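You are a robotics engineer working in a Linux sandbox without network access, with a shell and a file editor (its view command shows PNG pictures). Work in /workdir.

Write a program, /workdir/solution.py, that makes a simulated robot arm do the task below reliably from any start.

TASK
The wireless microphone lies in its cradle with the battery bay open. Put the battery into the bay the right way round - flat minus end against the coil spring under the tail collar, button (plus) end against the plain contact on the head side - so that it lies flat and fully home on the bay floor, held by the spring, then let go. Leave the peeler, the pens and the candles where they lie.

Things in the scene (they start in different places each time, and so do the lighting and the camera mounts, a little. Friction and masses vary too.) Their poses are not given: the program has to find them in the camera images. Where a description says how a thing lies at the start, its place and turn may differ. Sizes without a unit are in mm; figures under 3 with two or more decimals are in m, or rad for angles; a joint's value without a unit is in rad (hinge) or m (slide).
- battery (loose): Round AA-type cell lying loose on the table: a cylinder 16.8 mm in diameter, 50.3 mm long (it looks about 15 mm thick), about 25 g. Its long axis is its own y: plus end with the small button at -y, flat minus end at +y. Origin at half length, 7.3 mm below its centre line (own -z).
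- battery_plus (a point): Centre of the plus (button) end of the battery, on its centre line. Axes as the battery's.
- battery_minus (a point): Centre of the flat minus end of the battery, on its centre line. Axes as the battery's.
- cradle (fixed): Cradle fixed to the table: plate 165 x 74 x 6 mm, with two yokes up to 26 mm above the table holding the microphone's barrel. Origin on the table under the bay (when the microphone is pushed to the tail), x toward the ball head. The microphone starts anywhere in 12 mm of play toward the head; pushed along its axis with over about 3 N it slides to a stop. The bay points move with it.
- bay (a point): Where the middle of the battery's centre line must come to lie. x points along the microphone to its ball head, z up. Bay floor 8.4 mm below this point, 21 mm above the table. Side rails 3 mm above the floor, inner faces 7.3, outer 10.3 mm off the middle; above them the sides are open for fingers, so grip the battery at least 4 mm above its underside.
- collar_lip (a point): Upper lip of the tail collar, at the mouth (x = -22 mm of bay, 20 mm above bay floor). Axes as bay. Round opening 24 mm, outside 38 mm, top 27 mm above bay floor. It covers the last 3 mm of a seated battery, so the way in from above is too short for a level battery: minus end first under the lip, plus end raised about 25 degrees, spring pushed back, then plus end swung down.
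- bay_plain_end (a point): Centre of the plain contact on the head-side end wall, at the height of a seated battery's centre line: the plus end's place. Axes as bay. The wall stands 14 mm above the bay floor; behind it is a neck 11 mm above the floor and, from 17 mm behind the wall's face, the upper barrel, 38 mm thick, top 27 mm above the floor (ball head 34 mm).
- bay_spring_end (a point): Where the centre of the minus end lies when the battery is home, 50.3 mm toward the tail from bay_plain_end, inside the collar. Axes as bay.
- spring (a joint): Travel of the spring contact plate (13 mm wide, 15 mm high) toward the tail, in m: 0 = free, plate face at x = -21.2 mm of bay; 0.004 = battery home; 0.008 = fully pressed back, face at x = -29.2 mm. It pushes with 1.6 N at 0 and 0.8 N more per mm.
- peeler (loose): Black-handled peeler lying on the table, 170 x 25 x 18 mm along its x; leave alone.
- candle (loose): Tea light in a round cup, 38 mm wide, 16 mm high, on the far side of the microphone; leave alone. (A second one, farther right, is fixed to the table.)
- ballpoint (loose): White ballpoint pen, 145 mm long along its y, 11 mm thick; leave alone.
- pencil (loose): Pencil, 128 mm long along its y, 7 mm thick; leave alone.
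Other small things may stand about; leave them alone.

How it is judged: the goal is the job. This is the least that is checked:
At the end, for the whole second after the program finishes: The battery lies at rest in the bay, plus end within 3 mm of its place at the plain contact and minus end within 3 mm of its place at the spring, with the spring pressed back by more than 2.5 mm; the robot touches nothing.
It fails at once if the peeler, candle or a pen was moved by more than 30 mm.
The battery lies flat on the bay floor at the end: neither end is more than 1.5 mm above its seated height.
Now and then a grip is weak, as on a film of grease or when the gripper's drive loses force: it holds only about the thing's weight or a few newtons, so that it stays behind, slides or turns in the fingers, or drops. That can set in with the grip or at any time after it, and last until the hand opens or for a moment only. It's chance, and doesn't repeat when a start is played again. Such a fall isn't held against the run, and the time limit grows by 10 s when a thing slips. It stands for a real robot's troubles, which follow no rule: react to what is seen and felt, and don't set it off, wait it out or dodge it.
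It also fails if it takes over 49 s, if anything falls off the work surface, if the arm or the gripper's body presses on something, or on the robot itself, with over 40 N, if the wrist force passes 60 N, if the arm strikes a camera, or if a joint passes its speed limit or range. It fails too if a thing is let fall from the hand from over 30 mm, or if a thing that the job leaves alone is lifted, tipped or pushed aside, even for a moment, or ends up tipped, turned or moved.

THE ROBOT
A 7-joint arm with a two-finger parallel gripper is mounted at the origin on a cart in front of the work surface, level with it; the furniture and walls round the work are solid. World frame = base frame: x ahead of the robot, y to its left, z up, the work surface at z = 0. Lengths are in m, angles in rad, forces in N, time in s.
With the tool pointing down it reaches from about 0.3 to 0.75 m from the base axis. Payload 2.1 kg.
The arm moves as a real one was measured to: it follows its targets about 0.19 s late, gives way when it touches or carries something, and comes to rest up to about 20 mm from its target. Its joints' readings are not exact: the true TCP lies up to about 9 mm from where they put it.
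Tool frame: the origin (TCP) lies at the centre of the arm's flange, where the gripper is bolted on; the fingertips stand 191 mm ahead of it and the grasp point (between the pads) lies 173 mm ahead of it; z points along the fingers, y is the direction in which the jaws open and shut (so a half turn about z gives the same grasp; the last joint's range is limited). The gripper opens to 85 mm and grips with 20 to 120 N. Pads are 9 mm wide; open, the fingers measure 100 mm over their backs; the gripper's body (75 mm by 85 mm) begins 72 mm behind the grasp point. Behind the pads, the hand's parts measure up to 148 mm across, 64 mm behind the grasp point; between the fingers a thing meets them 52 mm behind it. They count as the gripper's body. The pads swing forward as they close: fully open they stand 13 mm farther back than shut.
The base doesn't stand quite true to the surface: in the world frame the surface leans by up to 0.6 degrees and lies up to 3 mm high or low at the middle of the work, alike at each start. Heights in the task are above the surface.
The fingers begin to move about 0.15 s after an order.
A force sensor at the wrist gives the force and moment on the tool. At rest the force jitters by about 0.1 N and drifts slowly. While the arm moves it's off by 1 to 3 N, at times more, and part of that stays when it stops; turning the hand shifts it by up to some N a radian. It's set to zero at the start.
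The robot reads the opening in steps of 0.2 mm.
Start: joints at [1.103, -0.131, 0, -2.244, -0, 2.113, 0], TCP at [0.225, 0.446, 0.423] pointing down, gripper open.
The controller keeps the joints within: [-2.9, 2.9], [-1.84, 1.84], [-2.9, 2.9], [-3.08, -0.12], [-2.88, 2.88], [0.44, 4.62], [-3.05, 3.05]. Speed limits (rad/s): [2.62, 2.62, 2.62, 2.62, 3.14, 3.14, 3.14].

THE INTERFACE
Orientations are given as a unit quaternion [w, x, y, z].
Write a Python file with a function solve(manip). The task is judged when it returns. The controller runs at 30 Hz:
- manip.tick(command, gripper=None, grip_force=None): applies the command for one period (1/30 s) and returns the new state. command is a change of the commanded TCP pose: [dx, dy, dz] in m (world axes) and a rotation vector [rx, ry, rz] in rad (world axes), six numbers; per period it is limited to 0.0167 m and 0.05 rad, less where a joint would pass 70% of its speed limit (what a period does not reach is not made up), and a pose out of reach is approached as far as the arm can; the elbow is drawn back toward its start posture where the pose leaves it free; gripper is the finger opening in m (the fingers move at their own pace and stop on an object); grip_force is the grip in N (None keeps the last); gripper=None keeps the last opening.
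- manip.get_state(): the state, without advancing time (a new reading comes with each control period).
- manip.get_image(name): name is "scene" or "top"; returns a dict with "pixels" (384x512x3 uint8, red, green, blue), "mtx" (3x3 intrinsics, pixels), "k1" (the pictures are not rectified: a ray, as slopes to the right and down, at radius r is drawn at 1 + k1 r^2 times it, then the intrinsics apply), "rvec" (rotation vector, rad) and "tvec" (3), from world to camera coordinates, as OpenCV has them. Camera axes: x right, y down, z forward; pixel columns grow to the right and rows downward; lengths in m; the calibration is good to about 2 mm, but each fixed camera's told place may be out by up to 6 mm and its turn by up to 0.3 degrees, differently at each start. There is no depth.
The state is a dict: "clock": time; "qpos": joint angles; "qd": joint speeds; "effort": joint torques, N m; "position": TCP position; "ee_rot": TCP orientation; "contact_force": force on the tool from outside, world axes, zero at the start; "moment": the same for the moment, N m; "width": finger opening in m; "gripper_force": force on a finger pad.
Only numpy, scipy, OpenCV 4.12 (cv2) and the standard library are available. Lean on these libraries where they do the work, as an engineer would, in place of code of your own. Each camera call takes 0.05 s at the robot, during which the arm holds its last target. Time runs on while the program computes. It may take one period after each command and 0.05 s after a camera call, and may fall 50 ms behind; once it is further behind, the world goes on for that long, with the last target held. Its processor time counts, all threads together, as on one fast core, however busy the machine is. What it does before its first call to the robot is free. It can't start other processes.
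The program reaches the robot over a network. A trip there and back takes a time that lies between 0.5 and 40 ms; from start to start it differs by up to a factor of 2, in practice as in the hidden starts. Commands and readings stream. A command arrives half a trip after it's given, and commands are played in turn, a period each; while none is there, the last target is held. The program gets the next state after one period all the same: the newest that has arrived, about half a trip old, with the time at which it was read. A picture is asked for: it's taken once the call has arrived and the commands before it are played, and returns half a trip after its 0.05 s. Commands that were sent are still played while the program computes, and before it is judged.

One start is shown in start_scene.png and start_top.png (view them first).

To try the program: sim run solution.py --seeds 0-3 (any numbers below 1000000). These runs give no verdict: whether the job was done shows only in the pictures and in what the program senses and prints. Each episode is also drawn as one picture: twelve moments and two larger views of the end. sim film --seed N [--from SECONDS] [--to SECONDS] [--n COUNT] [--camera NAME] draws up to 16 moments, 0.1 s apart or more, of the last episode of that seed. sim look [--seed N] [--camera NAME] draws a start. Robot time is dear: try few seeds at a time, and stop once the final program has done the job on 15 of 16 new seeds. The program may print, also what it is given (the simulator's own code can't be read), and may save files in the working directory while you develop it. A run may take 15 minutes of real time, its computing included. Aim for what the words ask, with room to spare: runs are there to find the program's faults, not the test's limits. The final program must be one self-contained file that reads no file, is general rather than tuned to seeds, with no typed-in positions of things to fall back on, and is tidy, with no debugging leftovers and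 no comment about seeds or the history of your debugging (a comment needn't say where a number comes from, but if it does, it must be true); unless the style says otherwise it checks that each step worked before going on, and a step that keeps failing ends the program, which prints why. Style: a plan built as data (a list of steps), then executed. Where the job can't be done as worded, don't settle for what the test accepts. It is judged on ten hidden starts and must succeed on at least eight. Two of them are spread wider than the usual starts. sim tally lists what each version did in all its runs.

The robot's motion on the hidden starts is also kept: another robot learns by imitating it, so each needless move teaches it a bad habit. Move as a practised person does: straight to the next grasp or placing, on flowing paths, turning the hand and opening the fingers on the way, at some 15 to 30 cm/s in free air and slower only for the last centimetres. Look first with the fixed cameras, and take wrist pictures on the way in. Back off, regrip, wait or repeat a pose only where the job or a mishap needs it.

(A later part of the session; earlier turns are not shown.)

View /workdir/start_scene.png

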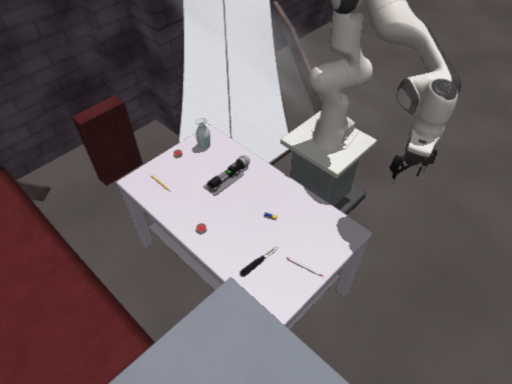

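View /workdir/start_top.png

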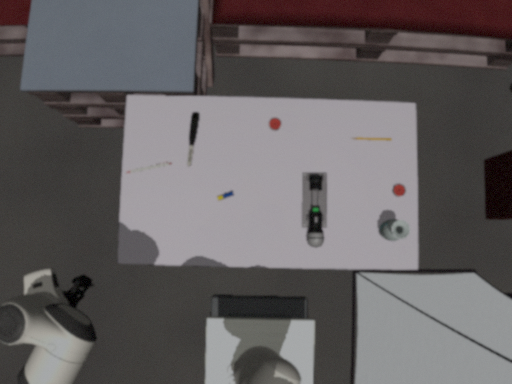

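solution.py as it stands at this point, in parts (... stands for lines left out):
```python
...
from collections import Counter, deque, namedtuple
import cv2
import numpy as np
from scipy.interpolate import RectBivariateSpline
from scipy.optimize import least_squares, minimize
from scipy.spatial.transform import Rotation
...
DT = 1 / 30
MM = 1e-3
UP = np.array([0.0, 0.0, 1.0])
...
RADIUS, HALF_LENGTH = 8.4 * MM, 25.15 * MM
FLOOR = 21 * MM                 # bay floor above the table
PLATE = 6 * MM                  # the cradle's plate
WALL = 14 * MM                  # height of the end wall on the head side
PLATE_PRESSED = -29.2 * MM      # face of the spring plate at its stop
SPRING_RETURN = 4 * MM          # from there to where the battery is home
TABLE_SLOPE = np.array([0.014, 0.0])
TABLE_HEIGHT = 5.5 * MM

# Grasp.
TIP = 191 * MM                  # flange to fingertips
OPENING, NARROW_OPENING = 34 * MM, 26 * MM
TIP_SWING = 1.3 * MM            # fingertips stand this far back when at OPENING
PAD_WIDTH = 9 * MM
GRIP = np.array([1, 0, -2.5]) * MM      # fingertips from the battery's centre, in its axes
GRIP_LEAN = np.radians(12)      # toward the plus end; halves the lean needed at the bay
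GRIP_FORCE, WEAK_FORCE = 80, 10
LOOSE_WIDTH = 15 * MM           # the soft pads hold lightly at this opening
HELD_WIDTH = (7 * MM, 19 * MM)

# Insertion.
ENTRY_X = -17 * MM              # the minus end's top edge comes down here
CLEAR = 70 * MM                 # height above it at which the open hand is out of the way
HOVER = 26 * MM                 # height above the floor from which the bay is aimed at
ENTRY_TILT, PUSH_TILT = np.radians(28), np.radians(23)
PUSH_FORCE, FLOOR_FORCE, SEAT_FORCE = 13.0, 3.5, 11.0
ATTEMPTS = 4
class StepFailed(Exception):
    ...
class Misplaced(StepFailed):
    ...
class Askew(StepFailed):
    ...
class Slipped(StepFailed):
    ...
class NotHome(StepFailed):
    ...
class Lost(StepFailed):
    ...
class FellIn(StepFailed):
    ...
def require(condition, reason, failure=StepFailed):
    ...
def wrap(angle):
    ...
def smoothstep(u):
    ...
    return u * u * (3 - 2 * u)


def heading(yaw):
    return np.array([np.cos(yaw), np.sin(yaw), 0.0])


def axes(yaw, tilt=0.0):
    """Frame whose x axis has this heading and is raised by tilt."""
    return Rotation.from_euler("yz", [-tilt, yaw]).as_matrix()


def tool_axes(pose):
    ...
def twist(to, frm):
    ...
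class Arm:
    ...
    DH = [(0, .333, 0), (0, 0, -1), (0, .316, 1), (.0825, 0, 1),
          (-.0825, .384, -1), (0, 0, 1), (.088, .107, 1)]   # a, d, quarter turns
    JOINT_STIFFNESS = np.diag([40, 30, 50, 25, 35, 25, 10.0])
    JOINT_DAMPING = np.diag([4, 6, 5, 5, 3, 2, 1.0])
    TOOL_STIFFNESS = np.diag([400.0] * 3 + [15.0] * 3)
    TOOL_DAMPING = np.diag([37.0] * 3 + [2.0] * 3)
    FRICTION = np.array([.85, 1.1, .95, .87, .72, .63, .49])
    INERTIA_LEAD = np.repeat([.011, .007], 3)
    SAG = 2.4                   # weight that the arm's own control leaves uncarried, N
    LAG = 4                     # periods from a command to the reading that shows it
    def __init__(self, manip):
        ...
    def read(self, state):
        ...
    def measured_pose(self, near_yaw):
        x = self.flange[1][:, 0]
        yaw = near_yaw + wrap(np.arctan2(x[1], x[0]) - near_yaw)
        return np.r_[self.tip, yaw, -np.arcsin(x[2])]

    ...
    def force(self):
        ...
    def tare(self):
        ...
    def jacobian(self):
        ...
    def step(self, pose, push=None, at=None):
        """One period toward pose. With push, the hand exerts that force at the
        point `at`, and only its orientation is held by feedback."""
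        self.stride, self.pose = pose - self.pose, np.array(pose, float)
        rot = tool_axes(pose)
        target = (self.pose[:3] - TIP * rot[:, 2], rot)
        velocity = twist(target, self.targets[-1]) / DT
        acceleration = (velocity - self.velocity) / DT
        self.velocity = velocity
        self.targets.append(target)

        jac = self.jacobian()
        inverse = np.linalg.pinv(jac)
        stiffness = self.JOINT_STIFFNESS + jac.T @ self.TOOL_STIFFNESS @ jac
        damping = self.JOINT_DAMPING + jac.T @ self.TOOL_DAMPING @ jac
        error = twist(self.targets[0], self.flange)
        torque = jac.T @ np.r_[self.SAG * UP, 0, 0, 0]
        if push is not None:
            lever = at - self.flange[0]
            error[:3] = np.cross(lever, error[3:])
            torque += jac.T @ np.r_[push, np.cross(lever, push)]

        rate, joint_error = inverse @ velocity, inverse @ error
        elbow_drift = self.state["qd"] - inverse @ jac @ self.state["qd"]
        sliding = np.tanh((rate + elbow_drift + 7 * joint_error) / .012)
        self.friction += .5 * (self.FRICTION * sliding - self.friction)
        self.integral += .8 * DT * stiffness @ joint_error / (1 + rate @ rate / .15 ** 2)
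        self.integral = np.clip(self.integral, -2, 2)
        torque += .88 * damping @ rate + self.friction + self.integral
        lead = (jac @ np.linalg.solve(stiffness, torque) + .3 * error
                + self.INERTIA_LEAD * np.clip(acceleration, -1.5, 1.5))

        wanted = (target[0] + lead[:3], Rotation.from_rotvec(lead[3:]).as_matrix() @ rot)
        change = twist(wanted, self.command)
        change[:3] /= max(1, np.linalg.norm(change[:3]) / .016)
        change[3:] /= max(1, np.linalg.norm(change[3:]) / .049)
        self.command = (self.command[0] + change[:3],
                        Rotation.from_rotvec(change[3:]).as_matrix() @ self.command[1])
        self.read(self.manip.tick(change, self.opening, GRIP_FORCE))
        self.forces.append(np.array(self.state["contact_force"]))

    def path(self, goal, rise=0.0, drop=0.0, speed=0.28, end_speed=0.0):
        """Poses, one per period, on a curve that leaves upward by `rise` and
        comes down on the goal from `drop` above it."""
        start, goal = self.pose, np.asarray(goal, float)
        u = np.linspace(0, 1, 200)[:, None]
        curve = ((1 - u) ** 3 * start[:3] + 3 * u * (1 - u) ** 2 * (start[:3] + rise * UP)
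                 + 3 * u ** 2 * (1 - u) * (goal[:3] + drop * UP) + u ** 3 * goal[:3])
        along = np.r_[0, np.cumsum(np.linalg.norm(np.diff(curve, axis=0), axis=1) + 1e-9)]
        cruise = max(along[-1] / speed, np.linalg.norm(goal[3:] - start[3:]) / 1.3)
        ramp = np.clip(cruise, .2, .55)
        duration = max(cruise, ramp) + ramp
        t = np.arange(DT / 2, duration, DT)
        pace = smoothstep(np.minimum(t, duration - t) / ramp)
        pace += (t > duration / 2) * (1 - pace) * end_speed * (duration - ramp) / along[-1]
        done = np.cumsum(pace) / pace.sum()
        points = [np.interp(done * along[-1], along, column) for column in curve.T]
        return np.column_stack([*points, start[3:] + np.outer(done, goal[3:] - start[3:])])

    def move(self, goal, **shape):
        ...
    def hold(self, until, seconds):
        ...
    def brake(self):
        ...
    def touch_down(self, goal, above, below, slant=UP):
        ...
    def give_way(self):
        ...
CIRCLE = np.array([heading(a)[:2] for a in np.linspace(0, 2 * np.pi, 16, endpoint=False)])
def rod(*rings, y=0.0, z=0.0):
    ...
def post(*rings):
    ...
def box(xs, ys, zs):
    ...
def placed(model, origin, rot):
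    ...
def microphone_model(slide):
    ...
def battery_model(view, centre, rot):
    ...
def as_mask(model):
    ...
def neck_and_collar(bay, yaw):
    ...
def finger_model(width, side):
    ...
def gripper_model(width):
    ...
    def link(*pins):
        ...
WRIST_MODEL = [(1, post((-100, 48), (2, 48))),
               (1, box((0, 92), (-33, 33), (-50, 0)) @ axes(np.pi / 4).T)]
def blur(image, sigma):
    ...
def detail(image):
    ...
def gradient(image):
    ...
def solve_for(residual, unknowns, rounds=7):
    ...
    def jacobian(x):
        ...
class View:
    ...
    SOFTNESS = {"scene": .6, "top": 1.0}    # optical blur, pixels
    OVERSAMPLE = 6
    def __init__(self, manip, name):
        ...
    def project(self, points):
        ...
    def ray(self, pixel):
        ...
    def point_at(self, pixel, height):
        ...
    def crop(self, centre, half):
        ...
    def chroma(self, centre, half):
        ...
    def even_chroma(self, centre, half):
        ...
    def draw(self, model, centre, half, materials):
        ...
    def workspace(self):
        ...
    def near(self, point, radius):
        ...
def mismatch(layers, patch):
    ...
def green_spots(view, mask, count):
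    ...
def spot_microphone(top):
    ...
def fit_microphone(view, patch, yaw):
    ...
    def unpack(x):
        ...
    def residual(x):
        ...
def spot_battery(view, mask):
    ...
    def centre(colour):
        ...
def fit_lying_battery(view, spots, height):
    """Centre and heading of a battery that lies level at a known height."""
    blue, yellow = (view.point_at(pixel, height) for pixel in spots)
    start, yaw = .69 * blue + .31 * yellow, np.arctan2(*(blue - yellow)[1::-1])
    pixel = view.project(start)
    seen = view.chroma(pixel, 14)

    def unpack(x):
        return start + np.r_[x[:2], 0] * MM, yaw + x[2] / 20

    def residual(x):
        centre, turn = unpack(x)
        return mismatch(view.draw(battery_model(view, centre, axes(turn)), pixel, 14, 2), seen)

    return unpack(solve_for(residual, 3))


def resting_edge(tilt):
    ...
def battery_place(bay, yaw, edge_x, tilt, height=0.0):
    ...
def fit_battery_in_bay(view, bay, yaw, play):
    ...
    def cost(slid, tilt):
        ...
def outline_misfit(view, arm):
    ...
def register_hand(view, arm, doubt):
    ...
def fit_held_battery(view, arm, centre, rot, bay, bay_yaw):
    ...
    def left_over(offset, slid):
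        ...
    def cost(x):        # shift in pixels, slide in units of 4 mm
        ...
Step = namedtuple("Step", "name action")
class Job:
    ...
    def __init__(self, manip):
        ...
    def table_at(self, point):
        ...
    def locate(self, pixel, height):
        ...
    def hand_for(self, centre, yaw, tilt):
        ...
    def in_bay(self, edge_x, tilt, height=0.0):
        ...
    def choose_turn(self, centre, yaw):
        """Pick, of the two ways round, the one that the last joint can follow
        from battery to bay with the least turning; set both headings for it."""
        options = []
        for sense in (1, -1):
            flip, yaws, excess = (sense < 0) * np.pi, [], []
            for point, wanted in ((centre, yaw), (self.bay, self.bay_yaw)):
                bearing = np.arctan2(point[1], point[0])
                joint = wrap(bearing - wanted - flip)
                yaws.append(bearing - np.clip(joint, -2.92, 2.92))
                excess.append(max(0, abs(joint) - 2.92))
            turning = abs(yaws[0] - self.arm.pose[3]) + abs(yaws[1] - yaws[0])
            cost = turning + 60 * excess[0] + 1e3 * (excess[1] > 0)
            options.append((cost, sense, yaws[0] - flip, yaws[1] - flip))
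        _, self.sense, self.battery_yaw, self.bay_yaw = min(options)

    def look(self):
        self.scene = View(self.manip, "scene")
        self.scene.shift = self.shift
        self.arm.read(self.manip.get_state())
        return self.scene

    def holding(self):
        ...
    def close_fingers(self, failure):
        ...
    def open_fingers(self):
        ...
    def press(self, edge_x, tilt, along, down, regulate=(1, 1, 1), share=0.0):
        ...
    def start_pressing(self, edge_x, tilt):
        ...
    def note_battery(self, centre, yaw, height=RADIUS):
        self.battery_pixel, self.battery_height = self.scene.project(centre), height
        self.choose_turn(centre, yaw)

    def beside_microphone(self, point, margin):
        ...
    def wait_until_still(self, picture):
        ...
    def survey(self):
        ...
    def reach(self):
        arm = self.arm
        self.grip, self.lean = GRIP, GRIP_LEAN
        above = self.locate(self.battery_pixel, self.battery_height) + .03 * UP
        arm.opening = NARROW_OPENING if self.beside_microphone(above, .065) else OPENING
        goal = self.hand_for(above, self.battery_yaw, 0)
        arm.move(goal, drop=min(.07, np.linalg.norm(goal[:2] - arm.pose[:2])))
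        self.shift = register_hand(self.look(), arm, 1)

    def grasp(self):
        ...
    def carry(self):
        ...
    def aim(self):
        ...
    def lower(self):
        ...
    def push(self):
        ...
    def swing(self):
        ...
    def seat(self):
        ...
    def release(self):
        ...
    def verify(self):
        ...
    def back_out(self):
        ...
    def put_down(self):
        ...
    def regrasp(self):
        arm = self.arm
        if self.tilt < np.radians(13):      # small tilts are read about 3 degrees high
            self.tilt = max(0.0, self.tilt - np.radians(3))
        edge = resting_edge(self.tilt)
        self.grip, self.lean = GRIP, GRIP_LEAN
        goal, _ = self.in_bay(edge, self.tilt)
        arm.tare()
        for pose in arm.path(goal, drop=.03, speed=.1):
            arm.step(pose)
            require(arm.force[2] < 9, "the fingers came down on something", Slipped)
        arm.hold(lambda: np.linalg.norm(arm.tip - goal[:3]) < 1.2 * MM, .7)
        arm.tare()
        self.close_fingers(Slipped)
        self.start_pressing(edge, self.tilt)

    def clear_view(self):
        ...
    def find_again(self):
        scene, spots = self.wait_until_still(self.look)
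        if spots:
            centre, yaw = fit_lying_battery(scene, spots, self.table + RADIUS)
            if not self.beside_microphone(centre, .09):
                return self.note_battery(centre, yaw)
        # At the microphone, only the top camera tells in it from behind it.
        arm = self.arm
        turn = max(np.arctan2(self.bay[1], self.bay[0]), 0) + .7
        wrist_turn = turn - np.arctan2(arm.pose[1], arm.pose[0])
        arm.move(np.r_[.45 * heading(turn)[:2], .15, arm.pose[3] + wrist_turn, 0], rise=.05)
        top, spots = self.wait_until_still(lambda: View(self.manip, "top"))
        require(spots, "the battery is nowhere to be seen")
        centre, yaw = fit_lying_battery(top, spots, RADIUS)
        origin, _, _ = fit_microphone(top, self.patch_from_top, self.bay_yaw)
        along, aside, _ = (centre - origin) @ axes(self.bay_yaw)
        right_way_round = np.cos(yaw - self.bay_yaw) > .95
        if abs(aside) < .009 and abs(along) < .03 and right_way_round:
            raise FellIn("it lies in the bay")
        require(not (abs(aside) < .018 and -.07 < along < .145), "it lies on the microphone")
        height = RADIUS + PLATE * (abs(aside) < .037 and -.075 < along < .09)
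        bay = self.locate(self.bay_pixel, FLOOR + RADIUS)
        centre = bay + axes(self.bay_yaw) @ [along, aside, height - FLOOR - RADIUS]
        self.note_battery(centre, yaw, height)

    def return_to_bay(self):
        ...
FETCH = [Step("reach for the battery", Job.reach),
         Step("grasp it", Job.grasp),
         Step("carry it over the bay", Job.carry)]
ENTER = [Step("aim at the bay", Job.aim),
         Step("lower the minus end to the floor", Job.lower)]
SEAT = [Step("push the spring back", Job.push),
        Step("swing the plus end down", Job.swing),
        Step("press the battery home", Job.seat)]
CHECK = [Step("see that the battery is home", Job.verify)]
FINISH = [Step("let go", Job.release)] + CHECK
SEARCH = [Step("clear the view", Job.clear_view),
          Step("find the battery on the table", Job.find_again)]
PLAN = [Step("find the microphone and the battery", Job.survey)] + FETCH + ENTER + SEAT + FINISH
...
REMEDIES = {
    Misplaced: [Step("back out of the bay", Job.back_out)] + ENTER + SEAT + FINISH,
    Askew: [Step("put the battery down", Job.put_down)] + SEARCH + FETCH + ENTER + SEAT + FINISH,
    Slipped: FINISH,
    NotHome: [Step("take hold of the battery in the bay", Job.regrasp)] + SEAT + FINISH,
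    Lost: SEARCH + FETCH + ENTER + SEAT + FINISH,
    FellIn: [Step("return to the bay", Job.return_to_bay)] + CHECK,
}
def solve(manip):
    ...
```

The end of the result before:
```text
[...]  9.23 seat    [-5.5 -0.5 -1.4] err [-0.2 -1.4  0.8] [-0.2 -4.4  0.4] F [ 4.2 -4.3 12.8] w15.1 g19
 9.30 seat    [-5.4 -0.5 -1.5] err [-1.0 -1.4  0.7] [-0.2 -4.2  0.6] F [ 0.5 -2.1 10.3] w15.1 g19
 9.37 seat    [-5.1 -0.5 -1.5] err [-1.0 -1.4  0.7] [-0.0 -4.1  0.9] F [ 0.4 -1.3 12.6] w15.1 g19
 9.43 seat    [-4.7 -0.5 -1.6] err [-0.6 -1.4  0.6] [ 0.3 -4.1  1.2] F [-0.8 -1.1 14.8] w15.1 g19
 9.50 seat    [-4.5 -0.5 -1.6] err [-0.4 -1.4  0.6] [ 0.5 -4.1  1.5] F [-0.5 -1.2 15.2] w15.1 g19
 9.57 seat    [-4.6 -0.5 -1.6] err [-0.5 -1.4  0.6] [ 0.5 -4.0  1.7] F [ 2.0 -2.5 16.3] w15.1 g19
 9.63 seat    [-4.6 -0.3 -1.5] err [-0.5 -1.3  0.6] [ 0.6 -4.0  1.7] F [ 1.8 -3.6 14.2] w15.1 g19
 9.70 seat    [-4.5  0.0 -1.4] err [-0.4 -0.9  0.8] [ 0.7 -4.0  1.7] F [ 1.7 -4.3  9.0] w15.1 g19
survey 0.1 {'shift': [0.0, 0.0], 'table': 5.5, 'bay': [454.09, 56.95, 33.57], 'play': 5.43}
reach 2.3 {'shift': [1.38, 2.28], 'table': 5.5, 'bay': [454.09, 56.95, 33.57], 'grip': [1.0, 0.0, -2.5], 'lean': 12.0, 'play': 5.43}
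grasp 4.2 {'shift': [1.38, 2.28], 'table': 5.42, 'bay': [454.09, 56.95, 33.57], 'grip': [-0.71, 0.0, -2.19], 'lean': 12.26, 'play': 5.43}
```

```bash
cd /workdir; python3 - <<'E'
exec(open('/workdir/ed.py').read())
between("GRIP_LEAN =","GRIP_FORCE","")
rep("self.grip, self.lean = GRIP, GRIP_LEAN","self.grip, self.lean = GRIP, self.planned_lean")
rep('''    def look(self):''','''    def choose_lean(self, centre, yaw):
        """The hand grips leaning toward the plus end, which spares it part of the lean
        at the bay: more where the arm is stretched, less where a lean toward the
        base would line the wrist up with the forearm."""
        bay_reach, pick_reach = np.hypot(*self.bay[:2]), np.hypot(*centre[:2])
        lean = np.interp(bay_reach, [.44, .56, .66, .72], [5, 12, 12, 17])
        if heading(yaw) @ centre < -.5 * pick_reach:
            needed = np.interp(bay_reach, [.58, .72], [5, 15])
            lean = min(lean, max(needed, np.interp(pick_reach, [.42, .52], [5, 12])))
        self.planned_lean = np.radians(lean)

    def look(self):''')
rep("        self.choose_turn(centre, yaw)\n","        self.choose_turn(centre, yaw)\n        self.choose_lean(centre, yaw)\n")
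rep("        cruise = max(along[-1] / speed, np.linalg.norm(goal[3:] - start[3:]) / 1.3)\n","""        wrist_turn = goal[3] - start[3] - (bearing(goal) - bearing(start))
        cruise = max(along[-1] / speed, np.linalg.norm(goal[3:] - start[3:]) / 1.3,
                     abs(wrist_turn) / 1.55)
""")
rep("def axes(yaw",'''def bearing(vector):
    return np.arctan2(vector[1], vector[0])


def axes(yaw''')
rep('''                bearing = np.arctan2(point[1], point[0])
                joint = wrap(bearing - wanted - flip)
                yaws.append(bearing - np.clip(joint, -2.92, 2.92))
                excess.append(max(0, abs(joint) - 2.92))''','''                joint = wrap(bearing(point) - wanted - flip)
                yaws.append(bearing(point) - np.clip(joint, -WRIST_RANGE, WRIST_RANGE))
                excess.append(max(0, abs(joint) - WRIST_RANGE))''')
rep("PAD_WIDTH =","WRIST_RANGE = 2.92              # what is used of the last joint's range, rad\nPAD_WIDTH =")
rep("np.arctan2(x[1], x[0])","bearing(x)");rep("np.arctan2(*(blue - yellow)[1::-1])","bearing(blue - yellow)")
rep("np.arctan2(self.bay[1], self.bay[0])","bearing(self.bay)");rep("np.arctan2(arm.pose[1], arm.pose[0])","bearing(arm.pose)")
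rep('''            if not self.beside_microphone(centre, .09):
''','''            sight = [scene.point_at(scene.project(centre), z) for z in (centre[2], self.bay[2], .06)]
            if not any(self.beside_microphone(point, .045) for point in sight):
''')
save()
E
cat solution.py; awk 'length>100' solution.py
```

```text
"""Put the battery into the microphone's bay.

The fixed cameras find the battery and the microphone. Neither the cameras nor
the joint readings are true to better than several mm, so the hand is found in
the scene picture just above each target and the target is placed relative to
it. Heights come from touch, and the insertion is done under force control.

A hand pose is [x, y, z, yaw, pitch]: the point between the shut fingertips,
the heading of the tool's x axis, and the lean of the hand toward that heading.
"""
from collections import Counter, deque, namedtuple

import cv2
import numpy as np
from scipy.interpolate import RectBivariateSpline
from scipy.optimize import least_squares, minimize
from scipy.spatial.transform import Rotation

cv2.setNumThreads(1)

DT = 1 / 30
MM = 1e-3
UP = np.array([0.0, 0.0, 1.0])

# Battery and bay. The bay frame has x toward the microphone's head.
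RADIUS, HALF_LENGTH = 8.4 * MM, 25.15 * MM
FLOOR = 21 * MM                 # bay floor above the table
PLATE = 6 * MM                  # the cradle's plate
WALL = 14 * MM                  # height of the end wall on the head side
PLATE_PRESSED = -29.2 * MM      # face of the spring plate at its stop
SPRING_RETURN = 4 * MM          # from there to where the battery is home
TABLE_SLOPE = np.array([0.014, 0.0])
TABLE_HEIGHT = 5.5 * MM

# Grasp.
TIP = 191 * MM                  # flange to fingertips
OPENING, NARROW_OPENING = 34 * MM, 26 * MM
TIP_SWING = 1.3 * MM            # fingertips stand this far back when at OPENING
WRIST_RANGE = 2.92              # what is used of the last joint's range, rad
PAD_WIDTH = 9 * MM
GRIP = np.array([1, 0, -2.5]) * MM      # fingertips from the battery's centre, in its axes
GRIP_FORCE, WEAK_FORCE = 80, 10
LOOSE_WIDTH = 15 * MM           # the soft pads hold lightly at this opening
HELD_WIDTH = (7 * MM, 19 * MM)

# Insertion.
ENTRY_X = -17 * MM              # the minus end's top edge comes down here
CLEAR = 70 * MM                 # height above it at which the open hand is out of the way
HOVER = 26 * MM                 # height above the floor from which the bay is aimed at
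ENTRY_TILT, PUSH_TILT = np.radians(28), np.radians(23)
PUSH_FORCE, FLOOR_FORCE, SEAT_FORCE = 13.0, 3.5, 11.0

ATTEMPTS = 4


class StepFailed(Exception):
    """A step's check did not pass, and nothing can be done about it."""


class Misplaced(StepFailed):
    """The battery is still held, but did not enter the bay properly."""


class Askew(StepFailed):
    """The battery is between the fingers, but not firmly or not as it was picked up."""


class Slipped(StepFailed):
    """The grip gave way with the battery resting in the bay."""


class NotHome(StepFailed):
    """The battery lies in the bay, but is not known to be down."""


class Lost(StepFailed):
    """The battery is not in the hand, and its place is not known."""


class FellIn(StepFailed):
    """The battery has dropped into the bay."""


def require(condition, reason, failure=StepFailed):
    if not condition:
        raise failure(reason)


def wrap(angle):
    return (angle + np.pi) % (2 * np.pi) - np.pi


def smoothstep(u):
    u = np.clip(u, 0, 1)
    return u * u * (3 - 2 * u)


def heading(yaw):
    return np.array([np.cos(yaw), np.sin(yaw), 0.0])


def bearing(vector):
    return np.arctan2(vector[1], vector[0])


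def axes(yaw, tilt=0.0):
    """Frame whose x axis has this heading and is raised by tilt."""
    return Rotation.from_euler("yz", [-tilt, yaw]).as_matrix()


def tool_axes(pose):
    return Rotation.from_euler("xyz", [np.pi, pose[4], pose[3]]).as_matrix()


# ---------------------------------------------------------------- the arm

def twist(to, frm):
    """Displacement and rotation vector between two (position, axes) frames."""
    return np.r_[to[0] - frm[0], Rotation.from_matrix(to[1] @ frm[1].T).as_rotvec()]


class Arm:
    """Follows hand poses closely by cancelling the soft arm's lag and friction."""

    DH = [(0, .333, 0), (0, 0, -1), (0, .316, 1), (.0825, 0, 1),
          (-.0825, .384, -1), (0, 0, 1), (.088, .107, 1)]   # a, d, quarter turns
    JOINT_STIFFNESS = np.diag([40, 30, 50, 25, 35, 25, 10.0])
    JOINT_DAMPING = np.diag([4, 6, 5, 5, 3, 2, 1.0])
    TOOL_STIFFNESS = np.diag([400.0] * 3 + [15.0] * 3)
    TOOL_DAMPING = np.diag([37.0] * 3 + [2.0] * 3)
    FRICTION = np.array([.85, 1.1, .95, .87, .72, .63, .49])
    INERTIA_LEAD = np.repeat([.011, .007], 3)
    SAG = 2.4                   # weight that the arm's own control leaves uncarried, N
    LAG = 4                     # periods from a command to the reading that shows it

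    def __init__(self, manip):
        self.manip = manip
        self.read(manip.get_state())
        self.command = self.flange
        self.pose = self.measured_pose(0.0)
        self.targets = deque([self.flange] * (self.LAG + 1), maxlen=self.LAG + 1)
        self.stride, self.velocity = np.zeros(5), np.zeros(6)
        self.friction, self.integral = np.zeros(7), np.zeros(7)
        self.forces = deque([np.zeros(3)], maxlen=5)
        self.force_zero = np.zeros(3)
        self.opening = None

    def read(self, state):
        self.state = state
        self.flange = (np.array(state["position"]),
                       Rotation.from_quat(state["ee_rot"], scalar_first=True).as_matrix())
        self.tip = self.flange[0] + TIP * self.flange[1][:, 2]

    def measured_pose(self, near_yaw):
        x = self.flange[1][:, 0]
        yaw = near_yaw + wrap(bearing(x) - near_yaw)
        return np.r_[self.tip, yaw, -np.arcsin(x[2])]

    @property
    def force(self):
        """Force on the hand since the last tare."""
        return self.state["contact_force"] - self.force_zero

    def tare(self):
        self.force_zero = np.mean(self.forces, axis=0)

    def jacobian(self):
        frame, joints = np.eye(4), []
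        for (a, d, quarter), q in zip(self.DH, self.state["qpos"]):
            c, s, ca, sa = np.cos(q), np.sin(q), 1 - abs(quarter), quarter
            frame = frame @ [[c, -s, 0, a], [s * ca, c * ca, -sa, -d * sa],
                             [s * sa, c * sa, ca, d * ca], [0, 0, 0, 1]]
            joints.append(frame[:3, 2:])
        axis, origin = np.moveaxis(joints, 2, 0)
        return np.vstack([np.cross(axis, frame[:3, 3] - origin).T, axis.T])

    def step(self, pose, push=None, at=None):
        """One period toward pose. With push, the hand exerts that force at the
        point `at`, and only its orientation is held by feedback."""
        self.stride, self.pose = pose - self.pose, np.array(pose, float)
        rot = tool_axes(pose)
        target = (self.pose[:3] - TIP * rot[:, 2], rot)
        velocity = twist(target, self.targets[-1]) / DT
        acceleration = (velocity - self.velocity) / DT
        self.velocity = velocity
        self.targets.append(target)

        jac = self.jacobian()
        inverse = np.linalg.pinv(jac)
        stiffness = self.JOINT_STIFFNESS + jac.T @ self.TOOL_STIFFNESS @ jac
        damping = self.JOINT_DAMPING + jac.T @ self.TOOL_DAMPING @ jac
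        error = twist(self.targets[0], self.flange)
        torque = jac.T @ np.r_[self.SAG * UP, 0, 0, 0]
        if push is not None:
            lever = at - self.flange[0]
            error[:3] = np.cross(lever, error[3:])
            torque += jac.T @ np.r_[push, np.cross(lever, push)]

        rate, joint_error = inverse @ velocity, inverse @ error
        elbow_drift = self.state["qd"] - inverse @ jac @ self.state["qd"]
        sliding = np.tanh((rate + elbow_drift + 7 * joint_error) / .012)
        self.friction += .5 * (self.FRICTION * sliding - self.friction)
        self.integral += .8 * DT * stiffness @ joint_error / (1 + rate @ rate / .15 ** 2)
        self.integral = np.clip(self.integral, -2, 2)
        torque += .88 * damping @ rate + self.friction + self.integral
        lead = (jac @ np.linalg.solve(stiffness, torque) + .3 * error
                + self.INERTIA_LEAD * np.clip(acceleration, -1.5, 1.5))

        wanted = (target[0] + lead[:3], Rotation.from_rotvec(lead[3:]).as_matrix() @ rot)
        change = twist(wanted, self.command)
        change[:3] /= max(1, np.linalg.norm(change[:3]) / .016)
        change[3:] /= max(1, np.linalg.norm(change[3:]) / .049)
        self.command = (self.command[0] + change[:3],
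                        Rotation.from_rotvec(change[3:]).as_matrix() @ self.command[1])
        self.read(self.manip.tick(change, self.opening, GRIP_FORCE))
        self.forces.append(np.array(self.state["contact_force"]))

    def path(self, goal, rise=0.0, drop=0.0, speed=0.28, end_speed=0.0):
        """Poses, one per period, on a curve that leaves upward by `rise` and
        comes down on the goal from `drop` above it."""
        start, goal = self.pose, np.asarray(goal, float)
        u = np.linspace(0, 1, 200)[:, None]
        curve = ((1 - u) ** 3 * start[:3] + 3 * u * (1 - u) ** 2 * (start[:3] + rise * UP)
                 + 3 * u ** 2 * (1 - u) * (goal[:3] + drop * UP) + u ** 3 * goal[:3])
        along = np.r_[0, np.cumsum(np.linalg.norm(np.diff(curve, axis=0), axis=1) + 1e-9)]
        wrist_turn = goal[3] - start[3] - (bearing(goal) - bearing(start))
        cruise = max(along[-1] / speed, np.linalg.norm(goal[3:] - start[3:]) / 1.3,
                     abs(wrist_turn) / 1.55)
        ramp = np.clip(cruise, .2, .55)
        duration = max(cruise, ramp) + ramp
        t = np.arange(DT / 2, duration, DT)
        pace = smoothstep(np.minimum(t, duration - t) / ramp)
        pace += (t > duration / 2) * (1 - pace) * end_speed * (duration - ramp) / along[-1]
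        done = np.cumsum(pace) / pace.sum()
        points = [np.interp(done * along[-1], along, column) for column in curve.T]
        return np.column_stack([*points, start[3:] + np.outer(done, goal[3:] - start[3:])])

    def move(self, goal, **shape):
        for pose in self.path(goal, **shape):
            self.step(pose)

    def hold(self, until, seconds):
        """Hold the pose until a condition is met; say whether it was."""
        for _ in range(round(seconds / DT)):
            if until():
                return True
            self.step(self.pose)
        return until()

    def brake(self):
        stride = self.stride
        for share in np.linspace(1, 0, 8)[1:]:
            self.step(self.pose + share * stride)

    def touch_down(self, goal, above, below, slant=UP):
        """Go down to goal, slowly and along `slant` from `above` it, until the
        hand is stopped. Say whether it was, no more than `below` past the goal."""
        speed, lift = .022, np.r_[slant, 0, 0]
        self.tare()
        for pose in self.path(goal + above * lift, drop=.012, speed=.1, end_speed=speed):
            self.step(pose)
            if self.force[2] > 7:
                return True
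        heights = deque([self.tip[2]], maxlen=3)
        while self.tip[2] > goal[2] - below and self.pose[2] > goal[2] - below - .015:
            self.step(self.pose - speed * DT * lift)
            heights.append(self.tip[2])
            if self.force[2] > 2.5 and heights[0] - heights[-1] < .8 * speed * DT:
                return True
        return False

    def give_way(self):
        """Take the place where the hand has come to stand as its target."""
        shift = self.tip - self.pose[:3]
        self.pose[:3] = self.tip
        last = (self.targets[-1][0] + shift, self.targets[-1][1])
        self.targets.extend([last] * len(self.targets))
        self.stride, self.velocity = np.zeros(5), np.zeros(6)


# ------------------------------------------------- solid models, drawn in mm
# A model is a list of (material, corner points of a convex solid), far to near.

CIRCLE = np.array([heading(a)[:2] for a in np.linspace(0, 2 * np.pi, 16, endpoint=False)])


def rod(*rings, y=0.0, z=0.0):
    """Round solid along x through rings of (x, radius)."""
    return np.vstack([np.c_[np.full(len(CIRCLE), x), r * CIRCLE + [y, z]] for x, r in rings])


def post(*rings):
    """Round solid along z through rings of (z, radius)."""
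    return rod(*rings)[:, ::-1]


def box(xs, ys, zs):
    return np.array([[x, y, z] for x in xs for y in ys for z in zs], float)


def placed(model, origin, rot):
    return [(material, points * MM @ rot.T + origin) for material, points in model]


def microphone_model(slide):
    """Microphone and cradle as seen from the tail side; origin on the table under the bay."""
    plate, yoke, black, green, ball, metal = range(1, 7)
    cradle = [(plate, box((-71, 94), (-37, 37), (0, 6)))]
    cradle += [(yoke, box((x - 7.7, x + 7.7), (-24, 24), (6, 16))) for x in (-53.7, 66.1)]
    arc = np.linspace(-.67, np.pi / 2, 7)
    return [(material, points - [slide, 0, 0]) for material, points in cradle] + [
        (ball, rod(*zip(117.8 + 27.4 * np.sin(arc), 27.4 * np.cos(arc)), z=29)),
        (black, rod((86.9, 18.2), (100.8, 24), z=29)),
        (black, rod((42, 18.2), (86.9, 18.2), z=29)),
        (metal, box((55.7, 72.4), (-4.1, 4.1), (48, 49))),
        (black, box((25.2, 42.2), (-11.9, 11.9), (8.3, 32))),
        (green, box((28.3, 39.2), (-8.9, 8.9), (32, 32.5))),
        (yoke, box((-22, 25.2), (-9.7, 9.7), (6, 22))),
        (metal, box((-22, 25.2), (-9.7, 9.7), (22, 23))),
        (black, rod((-65, 17.6), (-22, 18), z=29))]


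def battery_model(view, centre, rot):
    """The sleeve, x toward the plus end: yellow at the flat end, blue at the button."""
    parts = [(1, rod((-25, 7), (-8.5, 7))), (2, rod((-8.5, 7), (23.5, 7)))]
    plus_is_nearer = (view.origin - centre) @ rot[:, 0] > 0
    return placed(parts if plus_is_nearer else parts[::-1], centre, rot)


def as_mask(model):
    """The same solids, only hiding what lies behind them."""
    return [(0, points) for _, points in model]


def neck_and_collar(bay, yaw):
    """The parts of the microphone that matter among a battery's colours:
    the green patch behind it and the collar in front of it."""
    *_, (_, patch), _, _, collar = microphone_model(0)
    return [placed(model, bay - (FLOOR + RADIUS) * UP, axes(yaw))
            for model in ([(3, patch)], as_mask([collar]))]


def finger_model(width, side):
    inner = side * width / MM / 2
    return [(1, box((-4.5, 4.5), (inner, inner + side * 7), (170, 191))),
            (1, box((-9, 9), (inner, inner + side * 12), (135, 173)))]


def gripper_model(width):
    """The gripper's black body and linkage, in the tool frame."""
    def link(*pins):
        return np.vstack([rod((-half, r), (half, r), y=y, z=z) for y, z, r, half in pins])

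    swing = width / MM / 2 - 5.7
    y, z = 13.2 + swing, 71.9 + np.sqrt(57.5 ** 2 - swing ** 2)
    knuckle, drive = np.array([y + 17.6, z - 4.1]), np.array([30.6, 66.9])
    dy, dz = knuckle - drive
    span = np.hypot(dy, dz)
    crank = np.arctan2(dz, dy) - np.arccos((span ** 2 + 31.7 ** 2 - 47.7 ** 2) / (2 * span * 31.7))
    elbow = drive + 32 * heading(crank)[:2]
    side = [link((13.2, 71.9, 5.2, 19.3), (y, z, 5.2, 12)),
            link((y, z, 5.2, 11.7), (*knuckle, 5.1, 11.7)),
            link((*knuckle, 5.1, 11.7), (*elbow, 6.4, 11.7)),
< truncated lines 364-743 >
...ef start_pressing(self, edge_x, tilt):
        """Note where the battery stands in the bay as force control takes over."""
        self.arm.give_way()
        off = self.arm.tip - self.in_bay(edge_x, tilt)[0][:3]
        self.entry = edge_x + off @ heading(self.bay_yaw), tilt
        self.trim = np.zeros(3)

    def note_battery(self, centre, yaw, height=RADIUS):
        self.battery_pixel, self.battery_height = self.scene.project(centre), height
        self.choose_turn(centre, yaw)
        self.choose_lean(centre, yaw)

    def beside_microphone(self, point, margin):
        x, y, _ = (point - self.bay) @ axes(self.bay_yaw)
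        return -.07 - margin < x < .145 + margin and abs(y) < margin

    def wait_until_still(self, picture):
        """The last view and the battery's spots in it, once they have stopped moving."""
        last = None
        for _ in range(20):
            view = picture()
            spots = spot_battery(view, view.workspace())
            if spots is None or (last is not None and np.linalg.norm(spots[0] - last) < .3):
                return view, spots
            last = spots[0]
            self.arm.hold(lambda: False, .2)
        raise Lost("the battery keeps rolling")

    # The steps of the plan.

    def survey(self):
        top, scene = View(self.manip, "top"), self.look()
        patch, yaw = spot_microphone(top)
        origin, self.bay_yaw, self.play = fit_microphone(scene, patch, yaw)
        self.patch_from_top = patch
        self.bay_pixel = scene.project(origin + (FLOOR + RADIUS) * UP)
        self.bay = self.locate(self.bay_pixel, FLOOR + RADIUS)
        spots = spot_battery(top, top.workspace())
        require(spots, "the battery is not in the top picture")
        spots = spot_battery(scene, scene.near(top.point_at(spots[0], RADIUS), 12))
        require(spots, "the battery is not in the scene picture")
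        self.note_battery(*fit_lying_battery(scene, spots, RADIUS))
        self.shift = register_hand(scene, self.arm, 3)

    def reach(self):
        arm = self.arm
        self.grip, self.lean = GRIP, self.planned_lean
        above = self.locate(self.battery_pixel, self.battery_height) + .03 * UP
        arm.opening = NARROW_OPENING if self.beside_microphone(above, .065) else OPENING
        goal = self.hand_for(above, self.battery_yaw, 0)
        arm.move(goal, drop=min(.07, np.linalg.norm(goal[:2] - arm.pose[:2])))
        self.shift = register_hand(self.look(), arm, 1)

    def grasp(self):
        """Feel the table beside the battery, rise so that the fingertips will
        clear the bay's rails, and close."""
        arm = self.arm
        centre = self.locate(self.battery_pixel, self.battery_height)
        goal = self.hand_for(centre, self.battery_yaw, 0)
        goal[2] = centre[2] - RADIUS + PAD_WIDTH / 2 * np.sin(self.lean) - TIP_SWING
        require(arm.touch_down(goal, .008, .014), "the table was not felt", Lost)
        higher = arm.tip[2] - goal[2]
        require(higher < .009, "the fingers came down on something", Lost)
        if not (self.table_felt and higher > .0035):    # else a finger is on the cradle's plate
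            self.table += higher
        self.table_felt, self.backed_out = True, False
        arm.give_way()
        centre = self.locate(self.battery_pixel, self.battery_height)
        goal = self.hand_for(centre, self.battery_yaw, 0)
        arm.move(np.r_[arm.tip[:2], max(goal[2], arm.tip[2] + 1.5 * MM), goal[3:]])
        arm.hold(lambda: arm.tip[2] > goal[2] - 2.5 * MM, .5)
        self.close_fingers(Lost)
        self.grip = (arm.tip - centre) @ axes(self.battery_yaw) * [1, 0, 1]
        self.lean = self.sense * arm.measured_pose(0)[4]

    def carry(self):
        self.bay = self.locate(self.bay_pixel, FLOOR + RADIUS)
        goal, _ = self.in_bay(ENTRY_X, ENTRY_TILT, HOVER)
        for pose in self.arm.path(goal, rise=.08, drop=.045):
            self.arm.step(pose)
            require(self.holding(), "the battery dropped", Lost)
            require(self.arm.state["gripper_force"] > WEAK_FORCE, "the grip went weak", Askew)

    def aim(self):
        """Place the bay relative to the battery as it now sits in the hand."""
        arm, view = self.arm, self.look()
        require(self.holding(), "the battery dropped", Lost)
        pose = arm.measured_pose(self.bay_yaw)
        rot = axes(pose[3] + (self.sense < 0) * np.pi, self.lean - self.sense * pose[4])
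        bay = self.locate(self.bay_pixel, FLOOR + RADIUS)
        shift, slid, share = fit_held_battery(view, arm, arm.tip - rot @ self.grip, rot,
                                              bay, self.bay_yaw)
        require(share > .3, "the battery is not seen where it was gripped", Askew)
        self.shift, self.grip = shift, self.grip - [slid, 0, 0]
        self.bay = self.locate(self.bay_pixel, FLOOR + RADIUS)

    def lower(self):
        """The bay lies on a known line of sight, at a height that is less sure;
        slanting down as that line does keeps the battery between the rails."""
        arm, side = self.arm, axes(self.bay_yaw)[:, 1]
        goal, _ = self.in_bay(ENTRY_X, ENTRY_TILT)
        sight = self.scene.ray(self.bay_pixel)
        felt = arm.touch_down(goal, .005, .006, UP + side * (sight @ side) / sight[2])
        require(felt and self.holding(), "the bay floor was not felt", Slipped)
        require(arm.tip[2] < goal[2] + .006, "the battery came down beside the bay", Misplaced)
        self.bay = self.scene.point_at(self.bay_pixel, self.bay[2] + arm.tip[2] - goal[2])
        self.start_pressing(ENTRY_X, ENTRY_TILT)

    def push(self):
        """Slide the minus end under the lip until microphone and spring are at their stops."""
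        edge, tilt = self.entry
        self.stop, self.tilt = PLATE_PRESSED - self.play, min(tilt, PUSH_TILT)
        for u in np.linspace(0, 1, 27):
            s = smoothstep(u)
            along = 3 * smoothstep(3 * u) + (PUSH_FORCE - 3) * smoothstep(2 * u - 1)
            self.press(edge + s * (self.stop - edge), tilt + s * (self.tilt - tilt),
                       along, FLOOR_FORCE, regulate=(0, 1, 1))
        firm = 0
        for _ in range(45):
            self.press(self.stop, self.tilt, PUSH_FORCE, FLOOR_FORCE)
            require(self.off[0] > -.011, "the battery slid in the fingers", Slipped)
            firm = firm + 1 if self.arm.force @ heading(self.bay_yaw) > PUSH_FORCE - 2 else 0
            if firm > 2:
                require(self.off[0] < .0035, "the battery caught short of the spring's stop", Misplaced)
                self.off_at_stop = self.off[0]
                return
        raise Slipped("the spring's stop was not felt")

    def swing(self):
        for u in np.linspace(0, 1, 10 + round(50 * self.tilt)):
            self.press(self.stop, self.tilt * (1 - smoothstep(u)), PUSH_FORCE, FLOOR_FORCE)
            require(self.off[0] > self.off_at_stop - .005, "the battery slid in the fingers", Slipped)

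    def seat(self):
        """Press down with a light grip, so that the battery levels itself, and
        let the spring carry it to the plain contact."""
        self.arm.opening = LOOSE_WIDTH
        for u in np.linspace(0, 1, 18):
            back, down = smoothstep(1.8 * u), smoothstep(1.8 * u - .5)
            self.trim[0] *= .85
            self.press(self.stop + SPRING_RETURN * back, 0, PUSH_FORCE + back * (2 - PUSH_FORCE),
                             FLOOR_FORCE + down * (SEAT_FORCE - FLOOR_FORCE), (0, 1, 1), share=back)
        require(self.off[2] < .004, "the battery did not go down to the floor", Slipped)
        for u in np.linspace(1, 0, 6):
            self.trim *= .7
            self.press(self.stop + SPRING_RETURN, 0, 2 * u, SEAT_FORCE * u, (0, 0, 0), share=1)
        self.pressed_home = True

    def release(self):
        arm = self.arm
        self.bay = self.bay + self.off[1] * axes(self.bay_yaw)[:, 1]    # as the rails have shown
        self.shift = self.shift + self.bay_pixel - self.scene.project(self.bay)
        self.off = np.zeros(3)
        arm.give_way()
        self.open_fingers()
        arm.move(arm.pose + [0, 0, CLEAR, 0, 0], speed=.2)

    def verify(self):
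        slid, self.tilt, share = fit_battery_in_bay(self.look(), self.bay, self.bay_yaw, self.play)
        pressed_home, self.pressed_home = self.pressed_home, False
        require(share > .3, "the battery is not seen in the bay", Lost)
        self.bay, self.play = self.bay - slid * heading(self.bay_yaw), self.play - slid
        self.bay_pixel = self.scene.project(self.bay)
        require(self.tilt < np.radians(13), "the plus end is still up", NotHome)
        require(pressed_home, "the battery has not been pressed home", NotHome)

    # The steps of the remedies.

    def back_out(self):
        arm = self.arm
        arm.give_way()
        entry, _ = self.in_bay(ENTRY_X, ENTRY_TILT)
        back = max(0, (entry[:3] - arm.tip) @ heading(self.bay_yaw))
        arm.move(arm.pose + np.r_[back * heading(self.bay_yaw), 0, 0], speed=.06)
        arm.move(self.in_bay(ENTRY_X, ENTRY_TILT, HOVER)[0], rise=.01, speed=.1)
        require(self.holding(), "the battery dropped", Lost)
        again, self.backed_out, self.off = self.backed_out, True, np.zeros(3)
        require(not again, "the battery has turned in the fingers", Askew)

    def put_down(self):
        """Lay the battery where it was picked up."""
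        arm = self.arm
        arm.brake()
        centre = self.locate(self.battery_pixel, self.battery_height)
        goal = self.hand_for(centre, self.battery_yaw, 0)
        height, away = min(.04, arm.pose[2] - goal[2]), np.linalg.norm(goal[:2] - arm.pose[:2])
        arch = min(.04, away / 2)
        for pose in arm.path(goal + [0, 0, height, 0, 0], rise=arch, drop=arch):
            require(self.holding(), "the battery dropped", Lost)
            arm.step(pose)
        arm.touch_down(goal, .6 * height, .003)
        arm.give_way()

    def regrasp(self):
        arm = self.arm
        if self.tilt < np.radians(13):      # small tilts are read about 3 degrees high
            self.tilt = max(0.0, self.tilt - np.radians(3))
        edge = resting_edge(self.tilt)
        self.grip, self.lean = GRIP, self.planned_lean
        goal, _ = self.in_bay(edge, self.tilt)
        arm.tare()
        for pose in arm.path(goal, drop=.03, speed=.1):
            arm.step(pose)
            require(arm.force[2] < 9, "the fingers came down on something", Slipped)
        arm.hold(lambda: np.linalg.norm(arm.tip - goal[:3]) < 1.2 * MM, .7)
        arm.tare()
        self.close_fingers(Slipped)
        self.start_pressing(edge, self.tilt)

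    def clear_view(self):
        arm = self.arm
        arm.brake()
        self.open_fingers()
        if arm.pose[2] < .08:
            arm.move(np.r_[arm.pose[:2], .09, arm.pose[3:]])

    def find_again(self):
        scene, spots = self.wait_until_still(self.look)
        if spots:
            centre, yaw = fit_lying_battery(scene, spots, self.table + RADIUS)
            sight = [scene.point_at(scene.project(centre), z) for z in (centre[2], self.bay[2], .06)]
            if not any(self.beside_microphone(point, .045) for point in sight):
                return self.note_battery(centre, yaw)
        # At the microphone, only the top camera tells in it from behind it.
        arm = self.arm
        turn = max(bearing(self.bay), 0) + .7
        wrist_turn = turn - bearing(arm.pose)
        arm.move(np.r_[.45 * heading(turn)[:2], .15, arm.pose[3] + wrist_turn, 0], rise=.05)
        top, spots = self.wait_until_still(lambda: View(self.manip, "top"))
        require(spots, "the battery is nowhere to be seen")
        centre, yaw = fit_lying_battery(top, spots, RADIUS)
        origin, _, _ = fit_microphone(top, self.patch_from_top, self.bay_yaw)
        along, aside, _ = (centre - origin) @ axes(self.bay_yaw)
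        right_way_round = np.cos(yaw - self.bay_yaw) > .95
        if abs(aside) < .009 and abs(along) < .03 and right_way_round:
            raise FellIn("it lies in the bay")
        require(not (abs(aside) < .018 and -.07 < along < .145), "it lies on the microphone")
        height = RADIUS + PLATE * (abs(aside) < .037 and -.075 < along < .09)
        bay = self.locate(self.bay_pixel, FLOOR + RADIUS)
        centre = bay + axes(self.bay_yaw) @ [along, aside, height - FLOOR - RADIUS]
        self.note_battery(centre, yaw, height)

    def return_to_bay(self):
        self.grip, self.lean = GRIP, self.planned_lean
        self.arm.move(self.in_bay(resting_edge(0), 0, CLEAR)[0], drop=.03)
        self.shift = register_hand(self.look(), self.arm, 1.5)
        self.bay = self.locate(self.bay_pixel, FLOOR + RADIUS)


FETCH = [Step("reach for the battery", Job.reach),
         Step("grasp it", Job.grasp),
         Step("carry it over the bay", Job.carry)]
ENTER = [Step("aim at the bay", Job.aim),
         Step("lower the minus end to the floor", Job.lower)]
SEAT = [Step("push the spring back", Job.push),
        Step("swing the plus end down", Job.swing),
        Step("press the battery home", Job.seat)]
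CHECK = [Step("see that the battery is home", Job.verify)]
FINISH = [Step("let go", Job.release)] + CHECK
SEARCH = [Step("clear the view", Job.clear_view),
          Step("find the battery on the table", Job.find_again)]

PLAN = [Step("find the microphone and the battery", Job.survey)] + FETCH + ENTER + SEAT + FINISH

# What takes the place of the rest of the plan after each kind of failure.
REMEDIES = {
    Misplaced: [Step("back out of the bay", Job.back_out)] + ENTER + SEAT + FINISH,
    Askew: [Step("put the battery down", Job.put_down)] + SEARCH + FETCH + ENTER + SEAT + FINISH,
    Slipped: FINISH,
    NotHome: [Step("take hold of the battery in the bay", Job.regrasp)] + SEAT + FINISH,
    Lost: SEARCH + FETCH + ENTER + SEAT + FINISH,
    FellIn: [Step("return to the bay", Job.return_to_bay)] + CHECK,
}


def solve(manip):
    job, steps, failures = Job(manip), deque(PLAN), Counter()
    while steps:
        step = steps.popleft()
        try:
            step.action(job)
        except StepFailed as failure:
            print(f"could not {step.name}: {failure}")
            failures[step.name] += 1
            if type(failure) not in REMEDIES or failures[step.name] >= ATTEMPTS:
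                print("giving up")
                return
            steps = deque(REMEDIES[type(failure)])
    print("the battery is home")
    end = bay + axes(yaw) @ [edge_x + RADIUS * np.sin(tilt), 0, RADIUS * (np.cos(tilt) - 1) + height]
        require(arm.opening > 0 or arm.state["gripper_force"] > WEAK_FORCE, "the grip is weak", Slipped)
                require(self.off[0] < .0035, "the battery caught short of the spring's stop", Misplaced)
            require(self.off[0] > self.off_at_stop - .005, "the battery slid in the fingers", Slipped)
            sight = [scene.point_at(scene.project(centre), z) for z in (centre[2], self.bay[2], .06)]
```

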